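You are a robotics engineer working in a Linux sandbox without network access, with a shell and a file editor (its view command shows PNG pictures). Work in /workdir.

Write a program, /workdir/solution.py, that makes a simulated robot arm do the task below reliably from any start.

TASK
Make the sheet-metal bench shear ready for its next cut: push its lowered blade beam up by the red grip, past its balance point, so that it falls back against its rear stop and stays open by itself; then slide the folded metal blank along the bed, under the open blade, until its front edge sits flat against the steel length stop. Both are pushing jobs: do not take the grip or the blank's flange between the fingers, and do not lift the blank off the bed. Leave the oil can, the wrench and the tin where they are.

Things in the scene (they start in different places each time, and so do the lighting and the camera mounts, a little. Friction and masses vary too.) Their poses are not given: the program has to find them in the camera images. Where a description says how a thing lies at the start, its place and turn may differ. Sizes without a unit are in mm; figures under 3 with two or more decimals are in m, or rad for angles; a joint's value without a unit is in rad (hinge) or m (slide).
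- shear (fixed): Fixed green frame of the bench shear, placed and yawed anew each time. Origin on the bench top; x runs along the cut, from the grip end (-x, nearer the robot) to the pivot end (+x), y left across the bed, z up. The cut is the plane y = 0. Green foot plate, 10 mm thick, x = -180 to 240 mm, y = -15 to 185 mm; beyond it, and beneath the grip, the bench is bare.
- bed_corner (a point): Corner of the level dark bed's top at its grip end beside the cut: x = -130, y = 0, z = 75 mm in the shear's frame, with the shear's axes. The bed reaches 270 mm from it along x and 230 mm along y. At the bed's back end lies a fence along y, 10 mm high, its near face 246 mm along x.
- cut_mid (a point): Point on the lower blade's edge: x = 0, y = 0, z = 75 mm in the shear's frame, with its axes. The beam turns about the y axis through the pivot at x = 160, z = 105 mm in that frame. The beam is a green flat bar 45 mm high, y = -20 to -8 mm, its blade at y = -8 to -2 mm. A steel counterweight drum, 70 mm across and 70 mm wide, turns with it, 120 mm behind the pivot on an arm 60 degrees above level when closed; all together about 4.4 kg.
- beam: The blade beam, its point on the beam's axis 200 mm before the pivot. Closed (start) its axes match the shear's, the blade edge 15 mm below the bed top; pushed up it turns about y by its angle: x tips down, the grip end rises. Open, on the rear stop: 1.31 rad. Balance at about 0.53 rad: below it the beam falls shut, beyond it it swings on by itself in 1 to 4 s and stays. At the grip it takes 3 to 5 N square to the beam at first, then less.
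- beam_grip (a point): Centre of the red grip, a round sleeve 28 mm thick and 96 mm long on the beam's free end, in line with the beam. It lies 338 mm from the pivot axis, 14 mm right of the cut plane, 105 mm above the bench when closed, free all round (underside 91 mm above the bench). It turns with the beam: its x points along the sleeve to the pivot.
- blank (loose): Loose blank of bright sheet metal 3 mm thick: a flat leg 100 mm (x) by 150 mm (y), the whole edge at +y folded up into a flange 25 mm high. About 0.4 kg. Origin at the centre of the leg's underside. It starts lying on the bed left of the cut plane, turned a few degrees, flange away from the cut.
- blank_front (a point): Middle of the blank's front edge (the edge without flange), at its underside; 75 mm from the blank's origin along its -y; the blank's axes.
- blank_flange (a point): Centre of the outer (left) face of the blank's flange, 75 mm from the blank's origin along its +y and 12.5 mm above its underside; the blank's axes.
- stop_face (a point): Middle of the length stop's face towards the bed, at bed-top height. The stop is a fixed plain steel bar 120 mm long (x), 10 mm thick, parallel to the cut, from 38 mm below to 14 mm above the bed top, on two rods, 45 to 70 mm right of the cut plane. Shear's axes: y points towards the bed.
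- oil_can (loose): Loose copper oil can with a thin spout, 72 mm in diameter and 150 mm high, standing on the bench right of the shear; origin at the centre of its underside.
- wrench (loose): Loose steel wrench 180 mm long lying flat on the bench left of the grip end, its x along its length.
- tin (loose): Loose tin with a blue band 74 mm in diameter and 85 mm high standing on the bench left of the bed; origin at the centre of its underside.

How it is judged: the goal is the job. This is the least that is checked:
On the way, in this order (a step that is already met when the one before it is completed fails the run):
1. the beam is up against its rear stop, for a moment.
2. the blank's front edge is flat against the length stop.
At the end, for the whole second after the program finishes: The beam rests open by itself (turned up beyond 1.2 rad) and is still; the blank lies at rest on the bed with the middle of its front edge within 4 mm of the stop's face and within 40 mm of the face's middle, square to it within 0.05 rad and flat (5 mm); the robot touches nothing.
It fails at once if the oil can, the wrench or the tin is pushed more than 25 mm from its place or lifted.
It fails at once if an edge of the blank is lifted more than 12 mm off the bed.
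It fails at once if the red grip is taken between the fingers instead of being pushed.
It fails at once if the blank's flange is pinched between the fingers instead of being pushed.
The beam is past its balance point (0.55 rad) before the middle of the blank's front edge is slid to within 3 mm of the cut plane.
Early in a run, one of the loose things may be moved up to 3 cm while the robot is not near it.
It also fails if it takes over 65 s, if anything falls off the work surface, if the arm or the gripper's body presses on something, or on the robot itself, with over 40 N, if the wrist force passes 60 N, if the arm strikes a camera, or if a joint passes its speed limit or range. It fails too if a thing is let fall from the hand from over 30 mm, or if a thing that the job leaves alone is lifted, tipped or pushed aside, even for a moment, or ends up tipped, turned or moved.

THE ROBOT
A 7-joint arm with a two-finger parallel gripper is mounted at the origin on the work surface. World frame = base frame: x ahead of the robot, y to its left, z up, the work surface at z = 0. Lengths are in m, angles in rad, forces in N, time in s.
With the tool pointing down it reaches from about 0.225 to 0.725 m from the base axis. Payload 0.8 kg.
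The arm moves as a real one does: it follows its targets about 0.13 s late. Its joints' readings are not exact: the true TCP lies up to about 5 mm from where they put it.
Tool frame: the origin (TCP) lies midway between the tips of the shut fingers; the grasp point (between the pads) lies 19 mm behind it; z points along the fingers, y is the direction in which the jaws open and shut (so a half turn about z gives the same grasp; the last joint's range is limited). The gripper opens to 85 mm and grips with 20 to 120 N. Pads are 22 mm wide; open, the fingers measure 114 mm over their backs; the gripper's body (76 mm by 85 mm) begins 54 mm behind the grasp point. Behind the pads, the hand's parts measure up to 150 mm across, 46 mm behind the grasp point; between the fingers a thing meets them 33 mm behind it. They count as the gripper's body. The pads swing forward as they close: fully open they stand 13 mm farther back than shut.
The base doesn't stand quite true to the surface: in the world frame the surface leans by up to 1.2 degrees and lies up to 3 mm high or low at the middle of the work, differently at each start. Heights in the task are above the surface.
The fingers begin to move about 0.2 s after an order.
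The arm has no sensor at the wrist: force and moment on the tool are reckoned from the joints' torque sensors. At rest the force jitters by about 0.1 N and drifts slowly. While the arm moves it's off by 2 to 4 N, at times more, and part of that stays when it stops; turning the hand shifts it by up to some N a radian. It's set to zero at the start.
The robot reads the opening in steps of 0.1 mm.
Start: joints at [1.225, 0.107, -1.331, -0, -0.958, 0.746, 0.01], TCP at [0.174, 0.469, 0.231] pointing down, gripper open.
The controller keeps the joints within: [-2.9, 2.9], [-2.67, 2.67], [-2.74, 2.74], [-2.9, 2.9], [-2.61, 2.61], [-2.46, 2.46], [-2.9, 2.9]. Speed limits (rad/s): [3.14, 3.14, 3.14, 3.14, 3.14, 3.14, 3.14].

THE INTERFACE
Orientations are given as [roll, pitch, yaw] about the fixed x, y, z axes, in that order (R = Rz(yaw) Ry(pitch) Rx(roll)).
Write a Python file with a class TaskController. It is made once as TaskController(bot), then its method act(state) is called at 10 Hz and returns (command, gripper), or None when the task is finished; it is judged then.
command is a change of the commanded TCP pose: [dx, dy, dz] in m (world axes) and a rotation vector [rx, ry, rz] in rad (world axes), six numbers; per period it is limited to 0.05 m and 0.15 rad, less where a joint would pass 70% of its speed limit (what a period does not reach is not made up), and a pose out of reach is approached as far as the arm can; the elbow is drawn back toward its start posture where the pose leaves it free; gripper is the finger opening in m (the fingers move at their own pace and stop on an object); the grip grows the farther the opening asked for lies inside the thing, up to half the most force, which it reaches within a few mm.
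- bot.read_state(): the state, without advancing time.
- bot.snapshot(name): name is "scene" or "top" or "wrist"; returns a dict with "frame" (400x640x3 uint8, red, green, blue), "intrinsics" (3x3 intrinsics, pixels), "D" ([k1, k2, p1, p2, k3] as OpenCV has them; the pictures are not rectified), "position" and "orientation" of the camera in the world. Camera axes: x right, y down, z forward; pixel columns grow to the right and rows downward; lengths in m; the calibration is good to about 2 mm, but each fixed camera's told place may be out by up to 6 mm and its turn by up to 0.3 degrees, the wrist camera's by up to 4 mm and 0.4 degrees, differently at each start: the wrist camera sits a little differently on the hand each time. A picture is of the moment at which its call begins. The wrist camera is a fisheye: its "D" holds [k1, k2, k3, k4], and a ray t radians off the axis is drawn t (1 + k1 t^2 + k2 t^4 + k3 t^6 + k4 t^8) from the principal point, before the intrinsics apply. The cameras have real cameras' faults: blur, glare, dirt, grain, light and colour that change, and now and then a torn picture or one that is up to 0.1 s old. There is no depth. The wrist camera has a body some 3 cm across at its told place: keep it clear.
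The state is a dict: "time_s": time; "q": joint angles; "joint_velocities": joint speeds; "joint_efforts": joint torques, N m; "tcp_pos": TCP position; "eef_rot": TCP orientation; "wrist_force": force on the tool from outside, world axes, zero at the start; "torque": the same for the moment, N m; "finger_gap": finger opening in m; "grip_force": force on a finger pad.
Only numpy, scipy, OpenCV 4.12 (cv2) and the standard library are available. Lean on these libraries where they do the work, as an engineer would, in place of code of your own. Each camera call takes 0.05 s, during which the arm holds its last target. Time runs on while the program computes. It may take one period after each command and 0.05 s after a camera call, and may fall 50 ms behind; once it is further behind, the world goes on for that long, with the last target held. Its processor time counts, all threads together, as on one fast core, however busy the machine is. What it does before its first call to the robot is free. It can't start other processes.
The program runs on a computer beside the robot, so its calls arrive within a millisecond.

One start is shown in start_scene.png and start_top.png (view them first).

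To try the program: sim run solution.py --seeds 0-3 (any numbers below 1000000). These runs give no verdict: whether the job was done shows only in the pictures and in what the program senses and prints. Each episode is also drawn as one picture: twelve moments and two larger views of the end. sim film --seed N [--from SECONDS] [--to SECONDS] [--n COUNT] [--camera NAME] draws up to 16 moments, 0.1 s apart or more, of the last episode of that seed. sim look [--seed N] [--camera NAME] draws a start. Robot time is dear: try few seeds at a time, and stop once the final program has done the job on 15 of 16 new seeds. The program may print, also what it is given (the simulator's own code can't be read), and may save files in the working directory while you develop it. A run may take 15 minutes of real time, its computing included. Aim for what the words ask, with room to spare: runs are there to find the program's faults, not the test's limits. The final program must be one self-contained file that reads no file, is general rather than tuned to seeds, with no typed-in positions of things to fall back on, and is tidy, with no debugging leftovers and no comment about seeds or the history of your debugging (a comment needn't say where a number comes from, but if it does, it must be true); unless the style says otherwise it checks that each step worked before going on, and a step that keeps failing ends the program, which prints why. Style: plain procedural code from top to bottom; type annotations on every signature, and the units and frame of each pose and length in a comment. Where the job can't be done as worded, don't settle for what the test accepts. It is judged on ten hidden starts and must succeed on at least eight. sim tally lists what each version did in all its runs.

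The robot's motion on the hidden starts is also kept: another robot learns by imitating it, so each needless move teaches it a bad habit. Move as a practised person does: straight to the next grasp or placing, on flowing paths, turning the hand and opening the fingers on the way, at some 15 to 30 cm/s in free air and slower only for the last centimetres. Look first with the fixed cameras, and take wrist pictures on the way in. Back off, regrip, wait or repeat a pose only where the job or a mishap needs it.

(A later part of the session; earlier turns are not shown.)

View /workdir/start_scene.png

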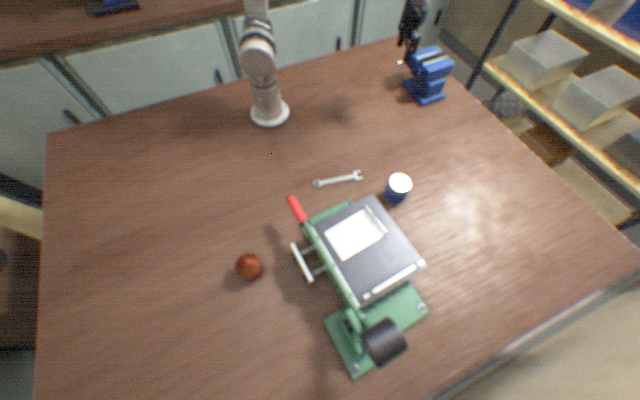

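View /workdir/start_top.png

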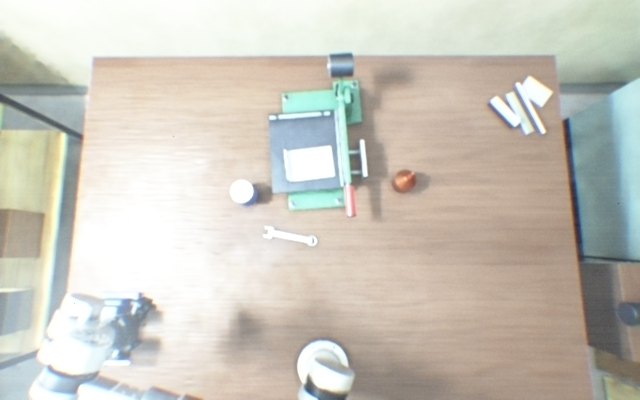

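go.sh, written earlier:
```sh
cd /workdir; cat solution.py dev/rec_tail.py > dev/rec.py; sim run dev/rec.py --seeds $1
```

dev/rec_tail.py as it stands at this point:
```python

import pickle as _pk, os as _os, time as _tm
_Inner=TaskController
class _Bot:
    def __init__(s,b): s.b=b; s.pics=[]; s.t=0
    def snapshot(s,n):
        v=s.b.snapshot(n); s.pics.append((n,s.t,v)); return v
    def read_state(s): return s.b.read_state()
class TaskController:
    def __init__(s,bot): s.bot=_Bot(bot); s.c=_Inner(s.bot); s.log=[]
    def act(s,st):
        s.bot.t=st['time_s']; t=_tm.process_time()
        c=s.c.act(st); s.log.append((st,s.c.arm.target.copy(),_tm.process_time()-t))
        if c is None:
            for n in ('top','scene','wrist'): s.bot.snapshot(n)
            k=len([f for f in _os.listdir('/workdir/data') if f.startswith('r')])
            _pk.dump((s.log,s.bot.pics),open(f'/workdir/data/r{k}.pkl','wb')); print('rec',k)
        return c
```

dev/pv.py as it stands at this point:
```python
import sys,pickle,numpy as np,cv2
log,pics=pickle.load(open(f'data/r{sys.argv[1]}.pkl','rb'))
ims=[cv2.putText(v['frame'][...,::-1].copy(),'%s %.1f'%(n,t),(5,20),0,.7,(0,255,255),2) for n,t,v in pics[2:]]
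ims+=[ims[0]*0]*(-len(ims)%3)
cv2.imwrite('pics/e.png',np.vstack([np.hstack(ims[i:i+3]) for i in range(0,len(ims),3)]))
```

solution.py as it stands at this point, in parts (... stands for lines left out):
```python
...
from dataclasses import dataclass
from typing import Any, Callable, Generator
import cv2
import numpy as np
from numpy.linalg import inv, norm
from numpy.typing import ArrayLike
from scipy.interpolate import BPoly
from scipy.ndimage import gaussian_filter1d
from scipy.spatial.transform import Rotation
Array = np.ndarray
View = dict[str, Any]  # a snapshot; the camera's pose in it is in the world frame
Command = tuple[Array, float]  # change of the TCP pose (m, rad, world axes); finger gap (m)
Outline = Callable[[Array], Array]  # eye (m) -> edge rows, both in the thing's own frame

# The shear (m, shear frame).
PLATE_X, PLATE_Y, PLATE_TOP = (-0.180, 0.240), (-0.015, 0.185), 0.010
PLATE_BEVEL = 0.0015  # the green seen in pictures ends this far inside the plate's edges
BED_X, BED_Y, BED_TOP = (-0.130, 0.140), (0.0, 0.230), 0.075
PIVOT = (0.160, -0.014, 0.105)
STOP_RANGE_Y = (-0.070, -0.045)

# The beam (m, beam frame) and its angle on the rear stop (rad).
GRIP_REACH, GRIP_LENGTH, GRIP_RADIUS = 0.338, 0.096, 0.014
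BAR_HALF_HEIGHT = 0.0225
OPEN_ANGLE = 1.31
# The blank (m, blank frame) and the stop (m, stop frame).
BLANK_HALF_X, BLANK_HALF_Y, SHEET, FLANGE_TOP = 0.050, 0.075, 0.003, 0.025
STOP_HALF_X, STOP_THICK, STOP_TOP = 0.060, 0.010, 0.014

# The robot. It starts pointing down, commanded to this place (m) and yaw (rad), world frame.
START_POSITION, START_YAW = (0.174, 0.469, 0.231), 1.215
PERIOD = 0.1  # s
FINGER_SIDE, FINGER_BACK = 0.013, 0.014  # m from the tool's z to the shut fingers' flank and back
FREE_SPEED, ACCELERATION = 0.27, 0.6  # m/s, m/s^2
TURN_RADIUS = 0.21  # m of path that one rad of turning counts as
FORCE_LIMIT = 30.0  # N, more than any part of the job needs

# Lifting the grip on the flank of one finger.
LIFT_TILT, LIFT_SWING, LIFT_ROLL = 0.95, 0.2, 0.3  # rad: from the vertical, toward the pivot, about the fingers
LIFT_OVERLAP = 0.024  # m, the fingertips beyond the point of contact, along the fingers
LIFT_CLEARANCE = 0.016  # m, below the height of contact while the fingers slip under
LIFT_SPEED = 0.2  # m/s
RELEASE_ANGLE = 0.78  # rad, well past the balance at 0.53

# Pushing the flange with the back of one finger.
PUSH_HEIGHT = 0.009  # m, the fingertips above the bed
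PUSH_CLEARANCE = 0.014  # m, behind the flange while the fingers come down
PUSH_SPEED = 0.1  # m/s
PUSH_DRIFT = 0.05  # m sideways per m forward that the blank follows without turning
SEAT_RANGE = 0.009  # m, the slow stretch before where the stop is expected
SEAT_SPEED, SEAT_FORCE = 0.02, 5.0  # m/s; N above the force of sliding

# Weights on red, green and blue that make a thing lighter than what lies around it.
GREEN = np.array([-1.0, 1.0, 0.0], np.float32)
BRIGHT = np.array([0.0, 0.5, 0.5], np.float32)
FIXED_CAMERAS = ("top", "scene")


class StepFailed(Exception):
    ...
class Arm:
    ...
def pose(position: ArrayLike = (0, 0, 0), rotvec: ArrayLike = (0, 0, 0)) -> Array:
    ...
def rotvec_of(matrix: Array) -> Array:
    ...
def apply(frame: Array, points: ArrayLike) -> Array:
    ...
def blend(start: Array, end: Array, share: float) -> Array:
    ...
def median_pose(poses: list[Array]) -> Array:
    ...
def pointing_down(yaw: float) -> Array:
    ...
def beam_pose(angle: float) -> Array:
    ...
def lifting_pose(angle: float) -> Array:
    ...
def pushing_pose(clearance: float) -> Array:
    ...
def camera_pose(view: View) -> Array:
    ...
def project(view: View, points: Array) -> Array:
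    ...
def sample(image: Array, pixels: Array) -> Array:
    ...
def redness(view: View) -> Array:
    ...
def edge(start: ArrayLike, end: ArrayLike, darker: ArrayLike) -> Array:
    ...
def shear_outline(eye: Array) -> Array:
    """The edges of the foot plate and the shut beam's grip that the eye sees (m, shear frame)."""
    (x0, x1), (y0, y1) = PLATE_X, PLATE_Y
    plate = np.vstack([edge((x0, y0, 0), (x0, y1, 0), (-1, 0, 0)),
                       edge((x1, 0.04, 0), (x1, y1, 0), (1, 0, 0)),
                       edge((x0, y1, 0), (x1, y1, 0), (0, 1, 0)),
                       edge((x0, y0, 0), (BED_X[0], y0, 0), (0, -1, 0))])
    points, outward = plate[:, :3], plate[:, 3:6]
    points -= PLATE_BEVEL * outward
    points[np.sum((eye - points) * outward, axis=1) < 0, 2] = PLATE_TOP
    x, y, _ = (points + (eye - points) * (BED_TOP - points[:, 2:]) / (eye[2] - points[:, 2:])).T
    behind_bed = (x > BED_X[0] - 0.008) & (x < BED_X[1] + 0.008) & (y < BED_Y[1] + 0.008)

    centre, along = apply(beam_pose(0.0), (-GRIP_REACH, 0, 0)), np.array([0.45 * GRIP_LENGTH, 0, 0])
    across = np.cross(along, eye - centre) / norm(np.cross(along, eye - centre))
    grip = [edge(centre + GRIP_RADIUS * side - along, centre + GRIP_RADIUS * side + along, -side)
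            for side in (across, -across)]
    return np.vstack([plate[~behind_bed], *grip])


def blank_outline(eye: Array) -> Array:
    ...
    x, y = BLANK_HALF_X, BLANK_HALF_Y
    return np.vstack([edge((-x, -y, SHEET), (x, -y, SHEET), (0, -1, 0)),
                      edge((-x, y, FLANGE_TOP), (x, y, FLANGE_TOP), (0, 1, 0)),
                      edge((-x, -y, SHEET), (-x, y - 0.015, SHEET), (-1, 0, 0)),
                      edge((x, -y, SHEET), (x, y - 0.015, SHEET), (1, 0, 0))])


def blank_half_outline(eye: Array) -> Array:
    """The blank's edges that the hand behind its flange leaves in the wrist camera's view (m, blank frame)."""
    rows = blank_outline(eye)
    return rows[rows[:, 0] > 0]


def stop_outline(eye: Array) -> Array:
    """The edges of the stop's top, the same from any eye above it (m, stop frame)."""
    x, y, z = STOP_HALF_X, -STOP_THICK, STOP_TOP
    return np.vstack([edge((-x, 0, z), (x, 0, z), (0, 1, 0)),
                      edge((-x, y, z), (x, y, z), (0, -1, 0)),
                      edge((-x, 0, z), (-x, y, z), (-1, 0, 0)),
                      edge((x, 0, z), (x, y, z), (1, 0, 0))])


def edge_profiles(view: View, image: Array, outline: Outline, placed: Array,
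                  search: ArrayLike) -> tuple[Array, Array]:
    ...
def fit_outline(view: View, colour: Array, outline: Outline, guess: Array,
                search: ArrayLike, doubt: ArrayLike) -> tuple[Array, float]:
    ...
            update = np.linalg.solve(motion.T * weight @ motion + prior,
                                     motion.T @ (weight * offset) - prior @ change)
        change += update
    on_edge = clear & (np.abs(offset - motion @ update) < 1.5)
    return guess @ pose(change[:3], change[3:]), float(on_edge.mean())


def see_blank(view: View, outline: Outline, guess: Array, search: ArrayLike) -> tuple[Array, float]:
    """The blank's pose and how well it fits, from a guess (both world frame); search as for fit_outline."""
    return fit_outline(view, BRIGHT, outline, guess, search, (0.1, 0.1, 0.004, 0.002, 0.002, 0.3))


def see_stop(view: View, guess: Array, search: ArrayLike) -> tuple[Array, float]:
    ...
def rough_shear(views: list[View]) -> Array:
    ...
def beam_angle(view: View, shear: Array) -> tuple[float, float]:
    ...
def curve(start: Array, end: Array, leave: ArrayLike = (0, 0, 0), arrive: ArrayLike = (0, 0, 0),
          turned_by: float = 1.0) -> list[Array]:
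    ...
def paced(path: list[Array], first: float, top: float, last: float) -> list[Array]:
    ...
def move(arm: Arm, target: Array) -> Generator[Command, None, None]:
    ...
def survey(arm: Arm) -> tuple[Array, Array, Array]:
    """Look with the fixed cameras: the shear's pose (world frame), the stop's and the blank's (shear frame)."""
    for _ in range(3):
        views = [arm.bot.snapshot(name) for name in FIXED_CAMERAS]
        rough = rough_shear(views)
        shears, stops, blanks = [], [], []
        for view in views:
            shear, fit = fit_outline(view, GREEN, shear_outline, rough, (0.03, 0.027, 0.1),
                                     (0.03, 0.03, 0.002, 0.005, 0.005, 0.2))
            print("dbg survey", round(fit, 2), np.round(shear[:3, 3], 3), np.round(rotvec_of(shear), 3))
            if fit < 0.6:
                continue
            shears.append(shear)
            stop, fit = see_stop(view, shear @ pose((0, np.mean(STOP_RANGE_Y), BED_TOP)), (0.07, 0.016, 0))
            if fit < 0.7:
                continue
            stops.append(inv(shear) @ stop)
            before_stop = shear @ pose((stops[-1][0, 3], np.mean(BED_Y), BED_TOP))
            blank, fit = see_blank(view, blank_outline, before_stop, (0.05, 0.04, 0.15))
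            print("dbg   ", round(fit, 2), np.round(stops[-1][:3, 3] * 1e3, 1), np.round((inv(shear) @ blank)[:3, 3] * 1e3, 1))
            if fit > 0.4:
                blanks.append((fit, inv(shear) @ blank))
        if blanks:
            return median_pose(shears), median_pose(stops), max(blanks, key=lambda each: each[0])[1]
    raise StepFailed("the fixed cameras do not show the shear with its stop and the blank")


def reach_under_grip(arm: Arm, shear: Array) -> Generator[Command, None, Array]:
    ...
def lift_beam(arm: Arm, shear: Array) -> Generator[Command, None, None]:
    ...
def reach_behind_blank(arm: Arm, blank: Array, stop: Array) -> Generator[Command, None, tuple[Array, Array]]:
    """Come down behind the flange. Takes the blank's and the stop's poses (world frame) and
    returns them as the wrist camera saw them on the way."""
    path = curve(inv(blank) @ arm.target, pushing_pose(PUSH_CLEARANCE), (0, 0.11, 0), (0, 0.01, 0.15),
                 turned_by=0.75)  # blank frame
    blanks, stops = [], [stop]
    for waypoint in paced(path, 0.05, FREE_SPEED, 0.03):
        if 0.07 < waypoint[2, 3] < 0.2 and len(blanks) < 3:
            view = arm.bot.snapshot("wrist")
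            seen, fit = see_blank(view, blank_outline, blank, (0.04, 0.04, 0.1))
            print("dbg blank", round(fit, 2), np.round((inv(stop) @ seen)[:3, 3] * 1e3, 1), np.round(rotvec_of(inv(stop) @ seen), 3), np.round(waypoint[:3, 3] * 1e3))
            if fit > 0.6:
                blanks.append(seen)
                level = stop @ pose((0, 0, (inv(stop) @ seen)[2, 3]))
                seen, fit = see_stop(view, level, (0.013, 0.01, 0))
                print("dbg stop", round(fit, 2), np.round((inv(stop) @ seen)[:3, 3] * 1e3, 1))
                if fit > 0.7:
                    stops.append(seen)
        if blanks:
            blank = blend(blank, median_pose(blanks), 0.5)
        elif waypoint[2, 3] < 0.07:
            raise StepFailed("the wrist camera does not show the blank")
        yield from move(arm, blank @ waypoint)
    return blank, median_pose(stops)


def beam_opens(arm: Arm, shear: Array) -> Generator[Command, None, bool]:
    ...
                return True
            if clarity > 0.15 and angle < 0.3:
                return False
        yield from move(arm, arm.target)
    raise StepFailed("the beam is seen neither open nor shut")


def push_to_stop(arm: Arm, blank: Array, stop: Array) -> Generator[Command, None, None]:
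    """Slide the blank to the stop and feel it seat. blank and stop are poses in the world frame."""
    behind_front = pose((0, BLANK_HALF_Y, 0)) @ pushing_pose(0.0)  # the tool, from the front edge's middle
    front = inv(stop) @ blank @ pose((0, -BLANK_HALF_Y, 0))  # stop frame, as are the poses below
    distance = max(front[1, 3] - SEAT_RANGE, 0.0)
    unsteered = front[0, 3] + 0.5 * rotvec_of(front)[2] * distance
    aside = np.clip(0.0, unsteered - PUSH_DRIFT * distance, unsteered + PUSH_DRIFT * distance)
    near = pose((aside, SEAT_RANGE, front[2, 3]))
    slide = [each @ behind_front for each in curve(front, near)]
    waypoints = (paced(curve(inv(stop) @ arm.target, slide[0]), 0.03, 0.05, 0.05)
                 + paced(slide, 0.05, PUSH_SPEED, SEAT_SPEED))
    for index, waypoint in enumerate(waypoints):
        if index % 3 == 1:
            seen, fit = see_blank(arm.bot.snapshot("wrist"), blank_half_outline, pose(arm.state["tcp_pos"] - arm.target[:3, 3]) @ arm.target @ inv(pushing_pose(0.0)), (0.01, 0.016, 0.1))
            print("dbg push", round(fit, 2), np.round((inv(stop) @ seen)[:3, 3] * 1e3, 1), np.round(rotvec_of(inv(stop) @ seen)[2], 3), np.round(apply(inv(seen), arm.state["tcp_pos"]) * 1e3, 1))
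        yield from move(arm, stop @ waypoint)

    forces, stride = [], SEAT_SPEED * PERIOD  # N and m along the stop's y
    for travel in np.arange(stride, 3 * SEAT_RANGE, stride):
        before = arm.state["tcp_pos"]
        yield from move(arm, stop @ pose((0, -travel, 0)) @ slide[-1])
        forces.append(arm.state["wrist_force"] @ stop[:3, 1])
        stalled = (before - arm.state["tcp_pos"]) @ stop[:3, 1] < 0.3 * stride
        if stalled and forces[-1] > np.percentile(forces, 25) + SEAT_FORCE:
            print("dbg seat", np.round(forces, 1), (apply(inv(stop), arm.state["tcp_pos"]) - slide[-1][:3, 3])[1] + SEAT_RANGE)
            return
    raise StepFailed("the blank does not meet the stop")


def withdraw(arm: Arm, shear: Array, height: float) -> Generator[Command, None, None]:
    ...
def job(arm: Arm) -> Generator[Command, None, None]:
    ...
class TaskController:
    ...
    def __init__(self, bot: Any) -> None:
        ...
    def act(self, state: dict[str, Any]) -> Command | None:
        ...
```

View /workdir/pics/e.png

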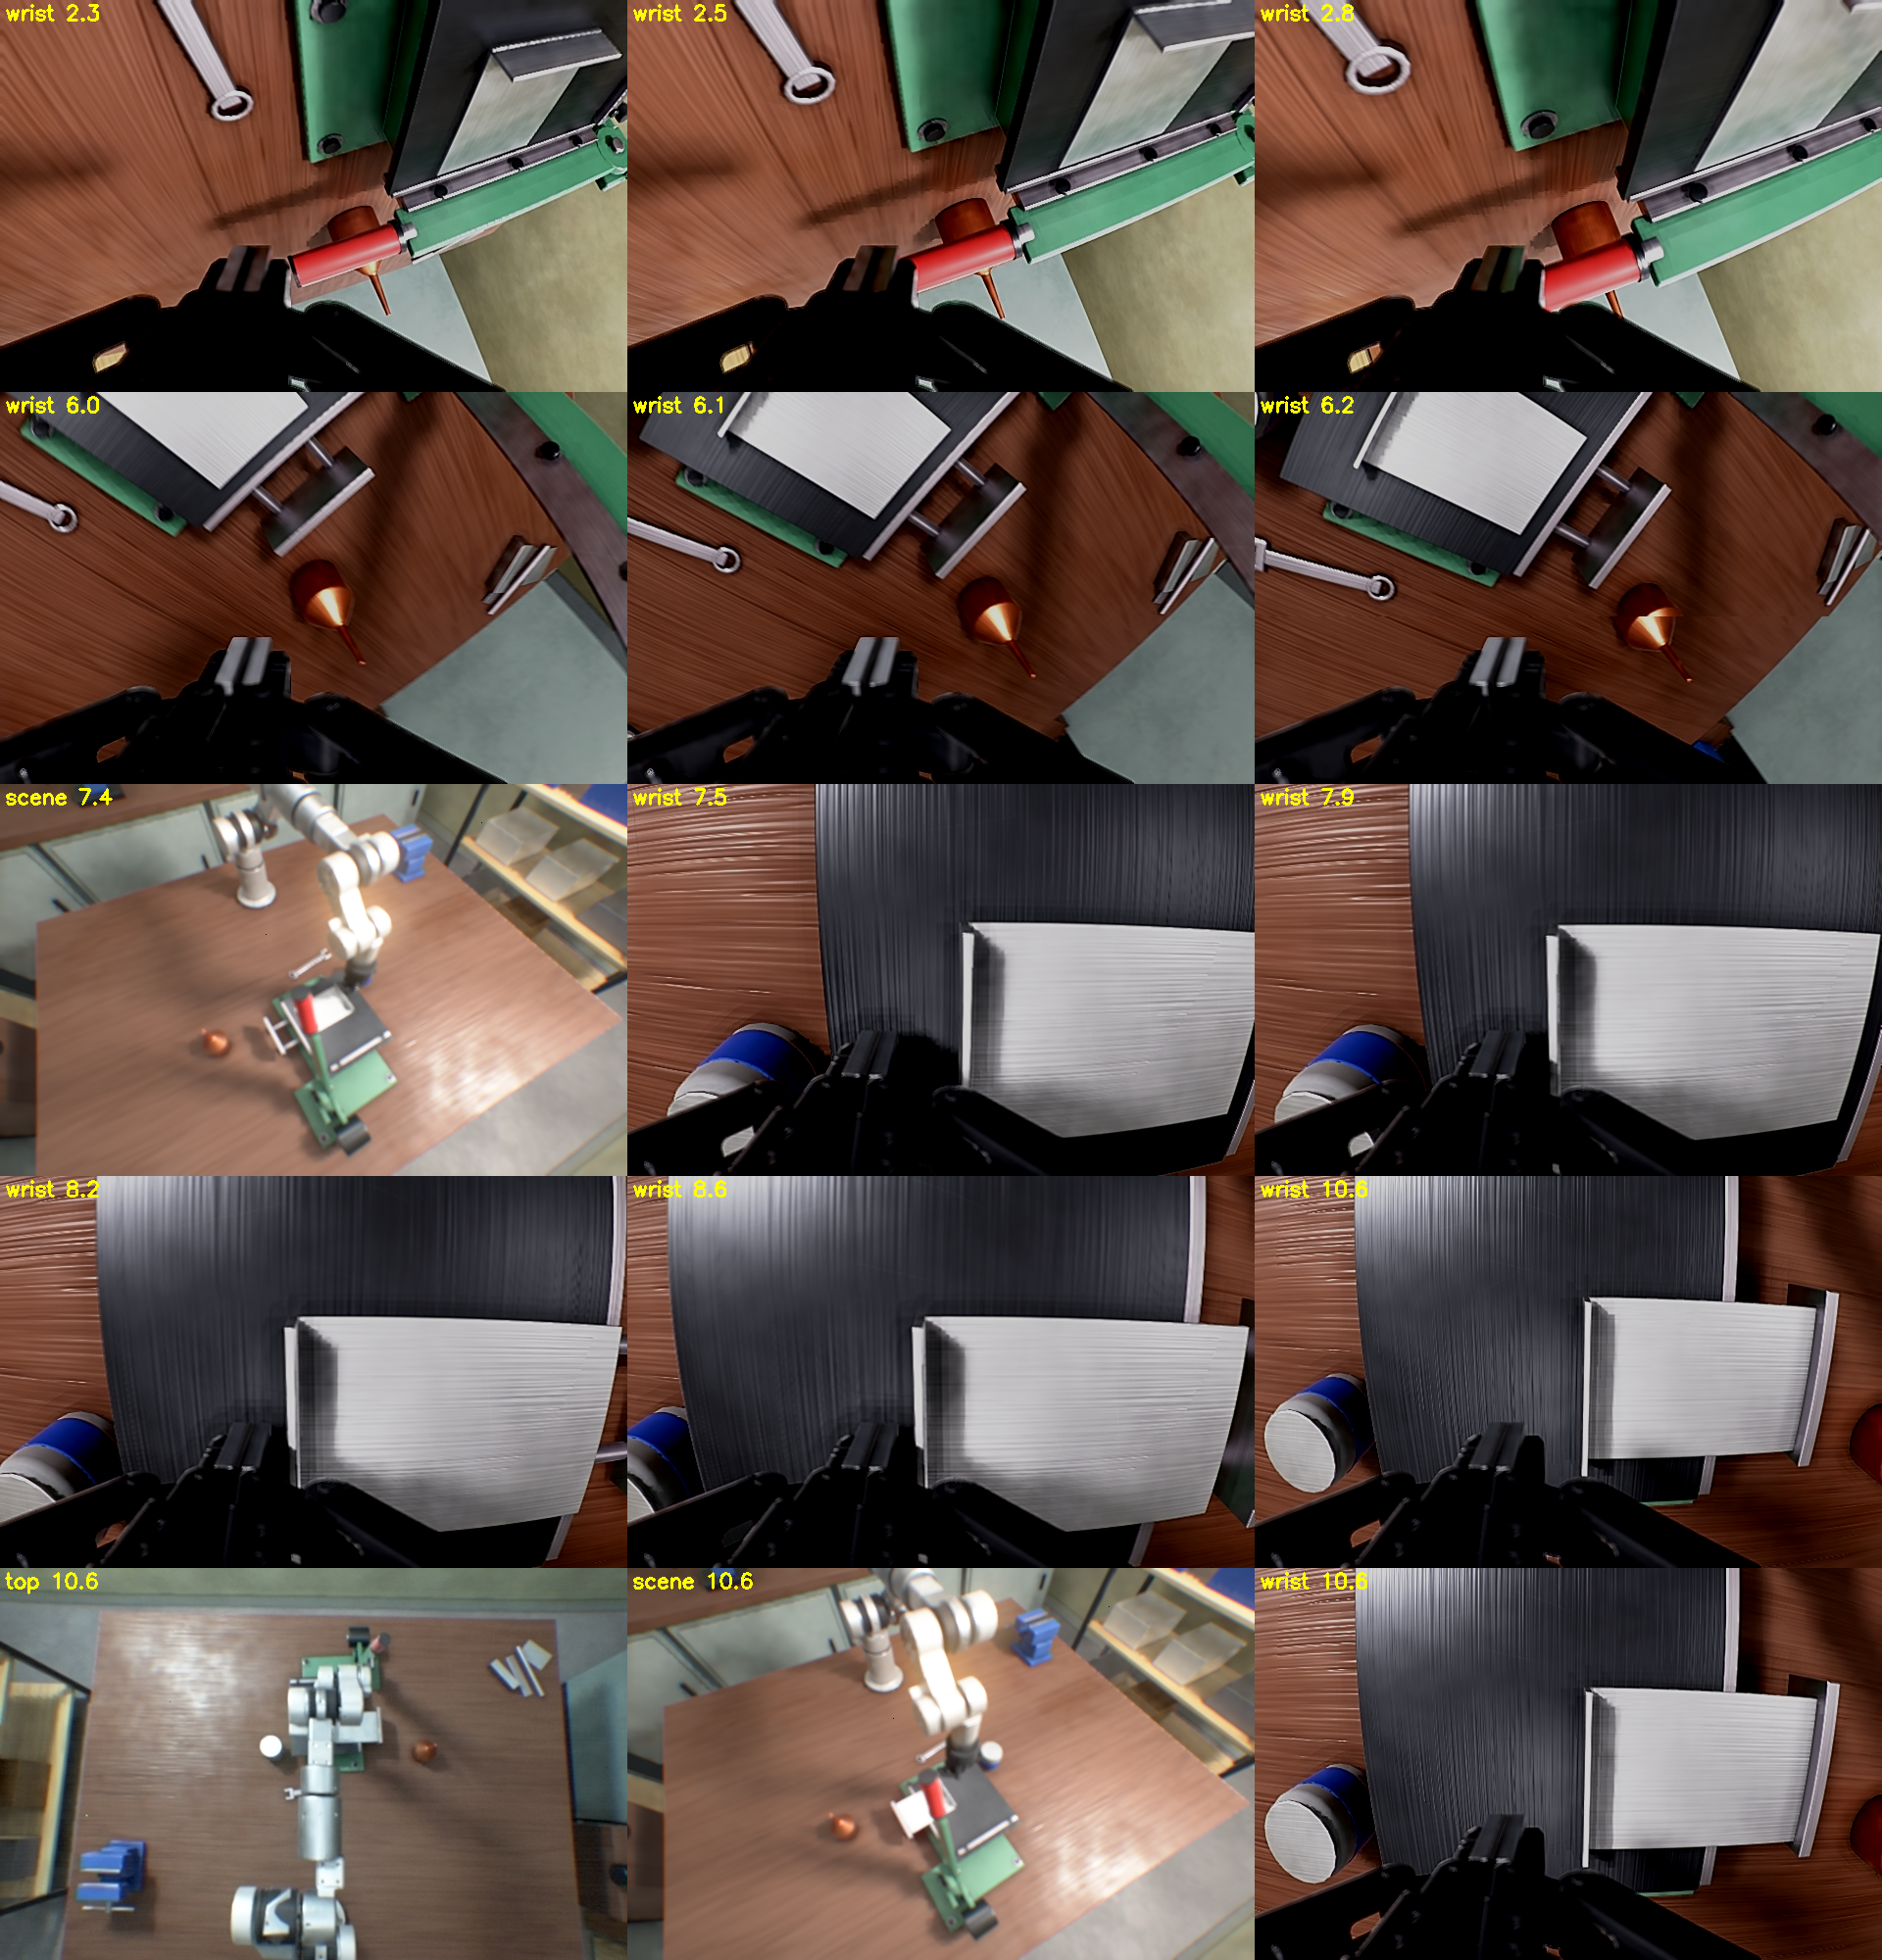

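```bash
cd /workdir; python3 - <<'E'
s=open('solution.py').read()
def between(a,b,new):
    global s
    i=s.index(a); j=s.index(b,i); s=s[:i]+new+s[j:]
def rep(a,b):
    global s
    assert a in s,a
    s=s.replace(a,b)
between("PLATE_BEVEL =","BED_X, BED_Y","")
rep("    points -= PLATE_BEVEL * outward\n","")
rep("0.013, 0.014  # m","0.013, 0.0125  # m")
rep("0.95, 0.2, 0.3  #","0.9, 0.35, 0.25  #")
between("def blank_half_outline","def stop_outline","")
rep("def see_blank(view: View, outline: Outline, guess","def see_blank(view: View, guess")
rep("fit_outline(view, BRIGHT, outline, guess, search, (0.1, 0.1, 0.004","fit_outline(view, BRIGHT, blank_outline, guess, search, (0.1, 0.1, 0.004")
rep("see_blank(view, blank_outline, ","see_blank(view, ")
rep("if 0.07 < waypoint[2, 3] < 0.2 and len(blanks) < 3:","if waypoint[1, 3] > 0.05 and waypoint[2, 3] < 0.17 and len(blanks) < 3:")
rep("elif waypoint[2, 3] < 0.07:","elif waypoint[2, 3] < 0.06:")
between("def push_to_stop","class TaskController",'''def slide_blank(arm: Arm, blank: Array, stop: Array) -> Generator[Command, None, None]:
    """Slide the blank to just short of the stop, squaring it on the way. Both poses: world frame.

    The front edge runs nearly the way the blank points and the flange is swung round behind it,
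    as that is how a blank pushed at one place can move.
    """
    front = inv(stop) @ blank @ pose((0, -BLANK_HALF_Y, 0))  # stop frame, as are the poses below
    distance = front[1, 3] - SEAT_RANGE
    unsteered = front[0, 3] + 0.5 * rotvec_of(front)[2] * distance
    aside = np.clip(0.0, unsteered - PUSH_DRIFT * distance, unsteered + PUSH_DRIFT * distance)
    slide = [each @ pose((0, BLANK_HALF_Y, 0)) @ pushing_pose(0.0)
             for each in curve(front, pose((aside, SEAT_RANGE, front[2, 3])))]
    touch = paced(curve(inv(stop) @ arm.target, slide[0]), 0.03, 0.05, 0.05)
    for waypoint in touch + paced(slide, 0.05, PUSH_SPEED, SEAT_SPEED):
        yield from move(arm, stop @ waypoint)
    seen, fit = see_blank(arm.bot.snapshot("wrist"), pose(arm.state["tcp_pos"] - arm.target[:3, 3]) @ arm.target @ inv(pushing_pose(0.0)), (0.01, 0.006, 0.1))  # dbg
    print("dbg push", round(fit, 2), np.round((inv(stop) @ seen)[:3, 3] * 1e3, 1), np.round(rotvec_of(inv(stop) @ seen)[2], 3), np.round(apply(inv(seen), arm.state["tcp_pos"]) * 1e3, 1))


def seat_blank(arm: Arm, stop: Array) -> Generator[Command, None, Array]:
    """Push on slowly until the blank is felt to stop. Takes the stop's pose and returns the
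    blank's as the finger tells it (both world frame)."""
    start = inv(stop) @ arm.target  # stop frame
    stride = SEAT_SPEED * PERIOD  # m
    expected = start[1, 3] - 2 * BLANK_HALF_Y - FINGER_BACK  # m of travel
    forces = []  # N along the stop's y
    for travel in np.arange(stride, expected + 2.5 * SEAT_RANGE, stride):
        before = apply(inv(stop), arm.state["tcp_pos"])
        yield from move(arm, stop @ pose((0, -travel, 0)) @ start)
        after = apply(inv(stop), arm.state["tcp_pos"])
        forces.append(arm.state["wrist_force"] @ stop[:3, 1])
        if before[1] - after[1] < 0.3 * stride and forces[-1] > np.percentile(forces, 25) + SEAT_FORCE:
            print("dbg seat", np.round(forces, 1), np.round(1e3 * (after[1] - 2 * BLANK_HALF_Y - FINGER_BACK), 1))
            return stop @ pose(after) @ pose(-pushing_pose(0.0)[:3, 3])
    raise StepFailed("the blank does not meet the stop")


def withdraw(arm: Arm, shear: Array, height: float) -> Generator[Command, None, None]:
    """Back away from the flange and rise by a height (m). shear: pose in the world frame."""
    start = inv(shear) @ arm.target  # shear frame
    path = curve(start, pose((0, 0.02, height)) @ start, (0, 0.025, 0), (0, 0, -0.7 * height))
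    for waypoint in paced(path, 0.04, FREE_SPEED, 0.0):
        yield from move(arm, shear @ waypoint)


def inspect_blank(arm: Arm, blank: Array, stop: Array) -> Generator[Command, None, Array]:
    """Look down at the pushed blank, from guesses of its and the stop's poses (world frame).
    Returns the pose of its front edge's middle in the stop frame."""
    for _ in range(3):
        yield from move(arm, arm.target)
        view = arm.bot.snapshot("wrist")
        seen, blank_fit = see_blank(view, blank, (0.04, 0.007, 0.1))
        face, stop_fit = see_stop(view, stop @ pose((0, 0, (inv(stop) @ seen)[2, 3])), (0.01, 0.007, 0))
        front = inv(face if stop_fit > 0.6 else stop) @ seen @ pose((0, -BLANK_HALF_Y, 0))
        print("dbg end", round(blank_fit, 2), round(stop_fit, 2), np.round(front[:3, 3] * 1e3, 1), np.round(rotvec_of(front), 3))
        if blank_fit > 0.5:
            return front
    raise StepFailed("the wrist camera does not show the pushed blank")


def reach_behind_corner(arm: Arm, front: Array, stop: Array) -> Generator[Command, None, None]:
    """Come down behind the side of the flange that lags. front: pose of the blank's front edge in
    the stop frame; stop: pose in the world frame."""
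    aside = np.clip(rotvec_of(front)[2], -0.03, 0.03)  # m along the flange, 1 m per rad of skew
    behind = front @ pose((aside, BLANK_HALF_Y, 0)) @ pushing_pose(PUSH_CLEARANCE)
    for waypoint in paced(curve(inv(stop) @ arm.target, behind, arrive=(0, 0, 0.05)), 0.0, 0.15, SEAT_SPEED):
        yield from move(arm, stop @ waypoint)


def job(arm: Arm) -> Generator[Command, None, None]:
    """The whole job, one command a period."""
    shear, stop_on_shear, blank_on_shear = survey(arm)  # world frame; shear frame; shear frame

    for tries_left in (1, 0):
        shear = yield from reach_under_grip(arm, shear)
        yield from lift_beam(arm, shear)
        blank, stop = yield from reach_behind_blank(arm, shear @ blank_on_shear, shear @ stop_on_shear)  # world frame
        if (yield from beam_opens(arm, shear)):
            break
        if not tries_left:
            raise StepFailed("the beam keeps falling shut")
        yield from withdraw(arm, shear, 0.14)

    yield from slide_blank(arm, blank, stop)
    for tries_left in (2, 1, 0):
        blank = yield from seat_blank(arm, stop)
        yield from withdraw(arm, shear, 0.08)
        front = yield from inspect_blank(arm, blank, stop)  # stop frame
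        aside, gap, skew = front[0, 3], front[1, 3], rotvec_of(front)[2]  # m, m, rad
        report = f"{1000 * gap:.1f} mm from the stop, {1000 * aside:.0f} mm aside and {skew:.3f} rad askew"
        if abs(aside) > MOST_ASIDE:
            raise StepFailed(f"the blank lies {report}, too far along the stop")
        if gap < MOST_GAP and abs(skew) < MOST_SKEW:
            print(f"Done: the beam is open and the blank lies {report}.")
            return
        if not tries_left:
            raise StepFailed(f"the blank stays {report}")
        yield from reach_behind_corner(arm, front, stop)


''')
rep('''N above the force of sliding
''','''N above the force of sliding
MOST_GAP, MOST_ASIDE, MOST_SKEW = 0.003, 0.040, 0.03  # m, m, rad: a seated front edge, stop frame
''')
open('solution.py','w').write(s)
E
python3 -c "
from solution import *
np.set_printoptions(precision=3,suppress=True)
T=pose((0,0,-LIFT_CLEARANCE))@lifting_pose(0);print(T,apply(T,[[.07,.021,-.142],[.0135,.063,-.085],[.0135,-.063,-.085],[0,0,-.314]]))"; sh dev/go.sh 0-2,5
```

```text
[[ 0.232  0.91   0.343 -0.17 ]
 [ 0.669  0.106 -0.736 -0.015]
 [-0.706  0.4   -0.584  0.054]
 [ 0.     0.     0.     1.   ]] [[-0.183  0.139  0.096]
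 [-0.138  0.063  0.119]
 [-0.253  0.05   0.069]
 [-0.277  0.216  0.237]]
seed 0: ran (11.74 s, 0.14 s of it while the program computed)
  peaks (forces smoothed over 0.04 s; joint_speed as a share of its limit): {'wrist_N': 8.3, 'joint_speed': 0.4}
  printed:
    dbg survey 0.89 [0.66  0.021 0.001] [ 0.001 -0.001 -0.194]
    dbg    1.0 [-38.9 -50.   75. ] [-43.3 116.8  76.7]
    dbg survey 0.76 [0.644 0.022 0.   ] [ 0.     0.    -0.195]
    dbg    0.47 [-33.  -50.4  75. ] [-86.4 146.9  75.1]
    dbg shear 0.8 [  9.1 -12.9   1. ]
    dbg shear 0.69 [ 6.9 -4.7  5. ]
    dbg shear 0.58 [ 6.4 -2.2  5.5]
    dbg blank 1.0 [-10.9 167.2   5. ] [-0.    -0.    -0.082] [-11.  61. 141.]
    dbg stop 0.5 [-9.4  7.8  5. ]
    dbg blank 1.0 [-11.3 166.6   3.6] [ 0.     0.    -0.081] [ -7.  76. 119.]
    dbg stop 0.71 [-9.2  6.1  3.6]
    dbg blank 1.0 [-11.6 166.3   2.5] [ 0.    0.   -0.08] [-4. 88. 95.]
    dbg stop 0.77 [-9.3  5.5  2.5]
    dbg beam scene 1.3 0.11
    dbg push 0.8 [-7.9 90.3 -3.9] -0.003 [ 1.4 87.2 14.6]
    dbg seat [-1.8 -0.4 -1.4 -1.  -0.6 -1.1 -1.8 -1.4 -0.2  2.6  5.3] -6.7
    dbg end 0.63 0.9 [-8.6 -9.9 -0. ] [ 0.    -0.     0.004]
    Done: the beam is open and the blank lies -9.9 mm from the stop, -9 mm aside and 0.004 rad askew.
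    rec 3
seed 1: ran (11.15 s, 0.05 s of it while the program computed)
  peaks (forces smoothed over 0.04 s; joint_speed as a share of its limit): {'wrist_N': 7.22, 'joint_speed': 0.31}
  printed:
    dbg survey 0.91 [ 0.588  0.143 -0.   ] [-0.     0.001  0.226]
    dbg    1.0 [-37.2 -60.3  75. ] [-42.3  97.4  75.8]
    dbg survey 0.76 [ 0.592  0.133 -0.   ] [-0.     0.     0.214]
    dbg    0.93 [-31.8 -61.4  75. ] [-40.1  94.1  76.6]
    dbg shear 0.15 [ 0.  -8.7  1.6]
    dbg shear 0.18 [ 0.  -7.4  2.1]
    dbg shear 0.1 [ 0.  -4.4  1.9]
    dbg blank 1.0 [ -7.7 154.5  -1. ] [-0.    -0.     0.003] [-18.  55. 157.]
    dbg stop 0.9 [-5.1 -2.4 -1. ]
    dbg blank 1.0 [ -7.7 154.3  -1.8] [-0.     0.     0.004] [-14.  69. 139.]
    dbg stop 0.94 [-4.8 -2.8 -1.8]
    dbg blank 0.99 [ -7.4 154.3  -2.2] [0.    0.    0.007] [ -9.  82. 117.]
    dbg stop 0.77 [-4.7 -2.7 -2.2]
    dbg beam scene 1.36 0.22
    dbg push 0.76 [ 0.  93.4 -0.3] 0.001 [-0.2 84.5  9.2]
    dbg seat [2.  3.4 3.5 2.4 3.2 3.2 3.1 5.7 8.7] -3.9
    dbg end 1.0 1.0 [-1.  -0.2 -0. ] [0.    0.    0.001]
    Done: the beam is open and the blank lies -0.2 mm from the stop, -1 mm aside and 0.001 rad askew.
    rec 5
seed 2: ran (11.96 s, 0.06 s of it while the program computed)
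  peaks (forces smoothed over 0.04 s; joint_speed as a share of its limit): {'wrist_N': 8.93, 'joint_speed': 0.31}
  printed:
    dbg survey 1.0 [ 0.574 -0.19   0.   ] [ 0.001 -0.001 -0.152]
    dbg    1.0 [-41.2 -52.5  75. ] [-51.8 112.4  76.2]
    dbg survey 0.99 [ 0.566 -0.187 -0.   ] [-0.    -0.001 -0.156]
    dbg    1.0 [-37.1 -51.5  75. ] [-48.7 112.1  77.5]
    dbg shear 0.84 [  2.3 -17.5  -2.7]
    dbg shear 0.75 [ 1.4 -6.6 -1.2]
    dbg shear 0.67 [ 0.3 -5.7 -1.4]
    dbg blank 0.95 [-18.2 163.2  -0. ] [-0.    -0.    -0.065] [ -9.  62. 141.]
    dbg stop 0.5 [-9.1  2.8 -0. ]
    dbg blank 1.0 [-19.  162.9  -1.4] [-0.    -0.    -0.063] [ -6.  77. 119.]
    dbg stop 0.75 [-9.6  0.3 -1.4]
    dbg blank 1.0 [-19.5 163.1  -2. ] [-0.    -0.    -0.063] [-3. 89. 95.]
    dbg stop 0.77 [-10.    0.5  -2. ]
    dbg beam scene 1.34 0.45
    dbg push 0.8 [-13.3  90.2  -2.6] -0.004 [ 1.3 87.5 12.1]
    dbg seat [ 1.   1.3 -0.1  0.3  0.7  1.1  3.4  6.8] -0.9
    dbg end 1.0 1.0 [-15.    0.3  -0. ] [ 0.     0.    -0.005]
    Done: the beam is open and the blank lies 0.3 mm from the stop, -15 mm aside and -0.005 rad askew.
    rec 2
seed 5: ran (11.77 s, 0.07 s of it while the program computed)
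  peaks (forces smoothed over 0.04 s; joint_speed as a share of its limit): {'wrist_N': 8.07, 'joint_speed': 0.33}
  printed:
    dbg survey 0.93 [ 0.62  -0.046  0.   ] [ 0.001  0.    -0.07 ]
    dbg    1.0 [-40.2 -60.9  75. ] [-58.2 118.7  76.7]
    dbg survey 0.88 [ 0.621 -0.048  0.001] [ 0.     0.001 -0.07 ]
    dbg    0.55 [-37.5 -61.7  75. ] [-58.3 144.   75.9]
    dbg shear 0.74 [ 7.3 -1.1 -4.2]
    dbg shear 0.73 [ 8.2 -0.9 -5.2]
    dbg shear 0.67 [ 4.7 12.8  2.3]
    dbg blank 0.97 [-20.8 178.7   1. ] [-0.   -0.   -0.05] [ -7.  61. 140.]
    dbg stop 0.52 [-5.5  3.4  1. ]
    dbg blank 1.0 [-21.4 177.9   0. ] [-0.    -0.    -0.049] [ -5.  77. 118.]
    dbg stop 0.85 [-5.9  1.6  0. ]
    dbg blank 1.0 [-21.8 177.4  -0.7] [-0.    -0.    -0.049] [-3. 89. 94.]
    dbg stop 0.92 [-6.2  0.9 -0.7]
    dbg beam scene 1.3 0.4
    dbg push 0.75 [-20.1  90.2  -3.7] -0.029 [ 1.5 87.9 13.2]
    dbg seat [0.4 0.8 0.1 0.  1.  1.4 2.2 3.7 6.8] -3.4
    dbg end 0.99 0.94 [-20.8  -0.7  -0. ] [ 0.     0.    -0.006]
    Done: the beam is open and the blank lies -0.7 mm from the stop, -21 mm aside and -0.006 rad askew.
    rec 4
seed 0 drawn, picture: /workdir/pics/film_15_0.png
seed 1 drawn, picture: /workdir/pics/film_15_1.png
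seed 2 drawn, picture: /workdir/pics/film_15_2.png
seed 5 drawn, picture: /workdir/pics/film_15_5.png
4 run
```

```bash
cd /workdir; cat > dev/pw.py <<'E'
import sys,pickle,numpy as np,cv2
rows=[]
for k in sys.argv[1:]:
    log,pics=pickle.load(open(f'data/r{k}.pkl','rb'))
    W=[(t,v) for n,t,v in pics if n=='wrist']
    rows.append(np.hstack([cv2.putText(W[i][1]['frame'][...,::-1].copy(),'r%s %.1f'%(k,W[i][0]),(5,20),0,.7,(0,255,255),2) for i in (1,4,-2)]))
cv2.imwrite('pics/e.png',np.vstack(rows))
E
python3 dev/pw.py 3 5 2 4
```

View /workdir/pics/e.png

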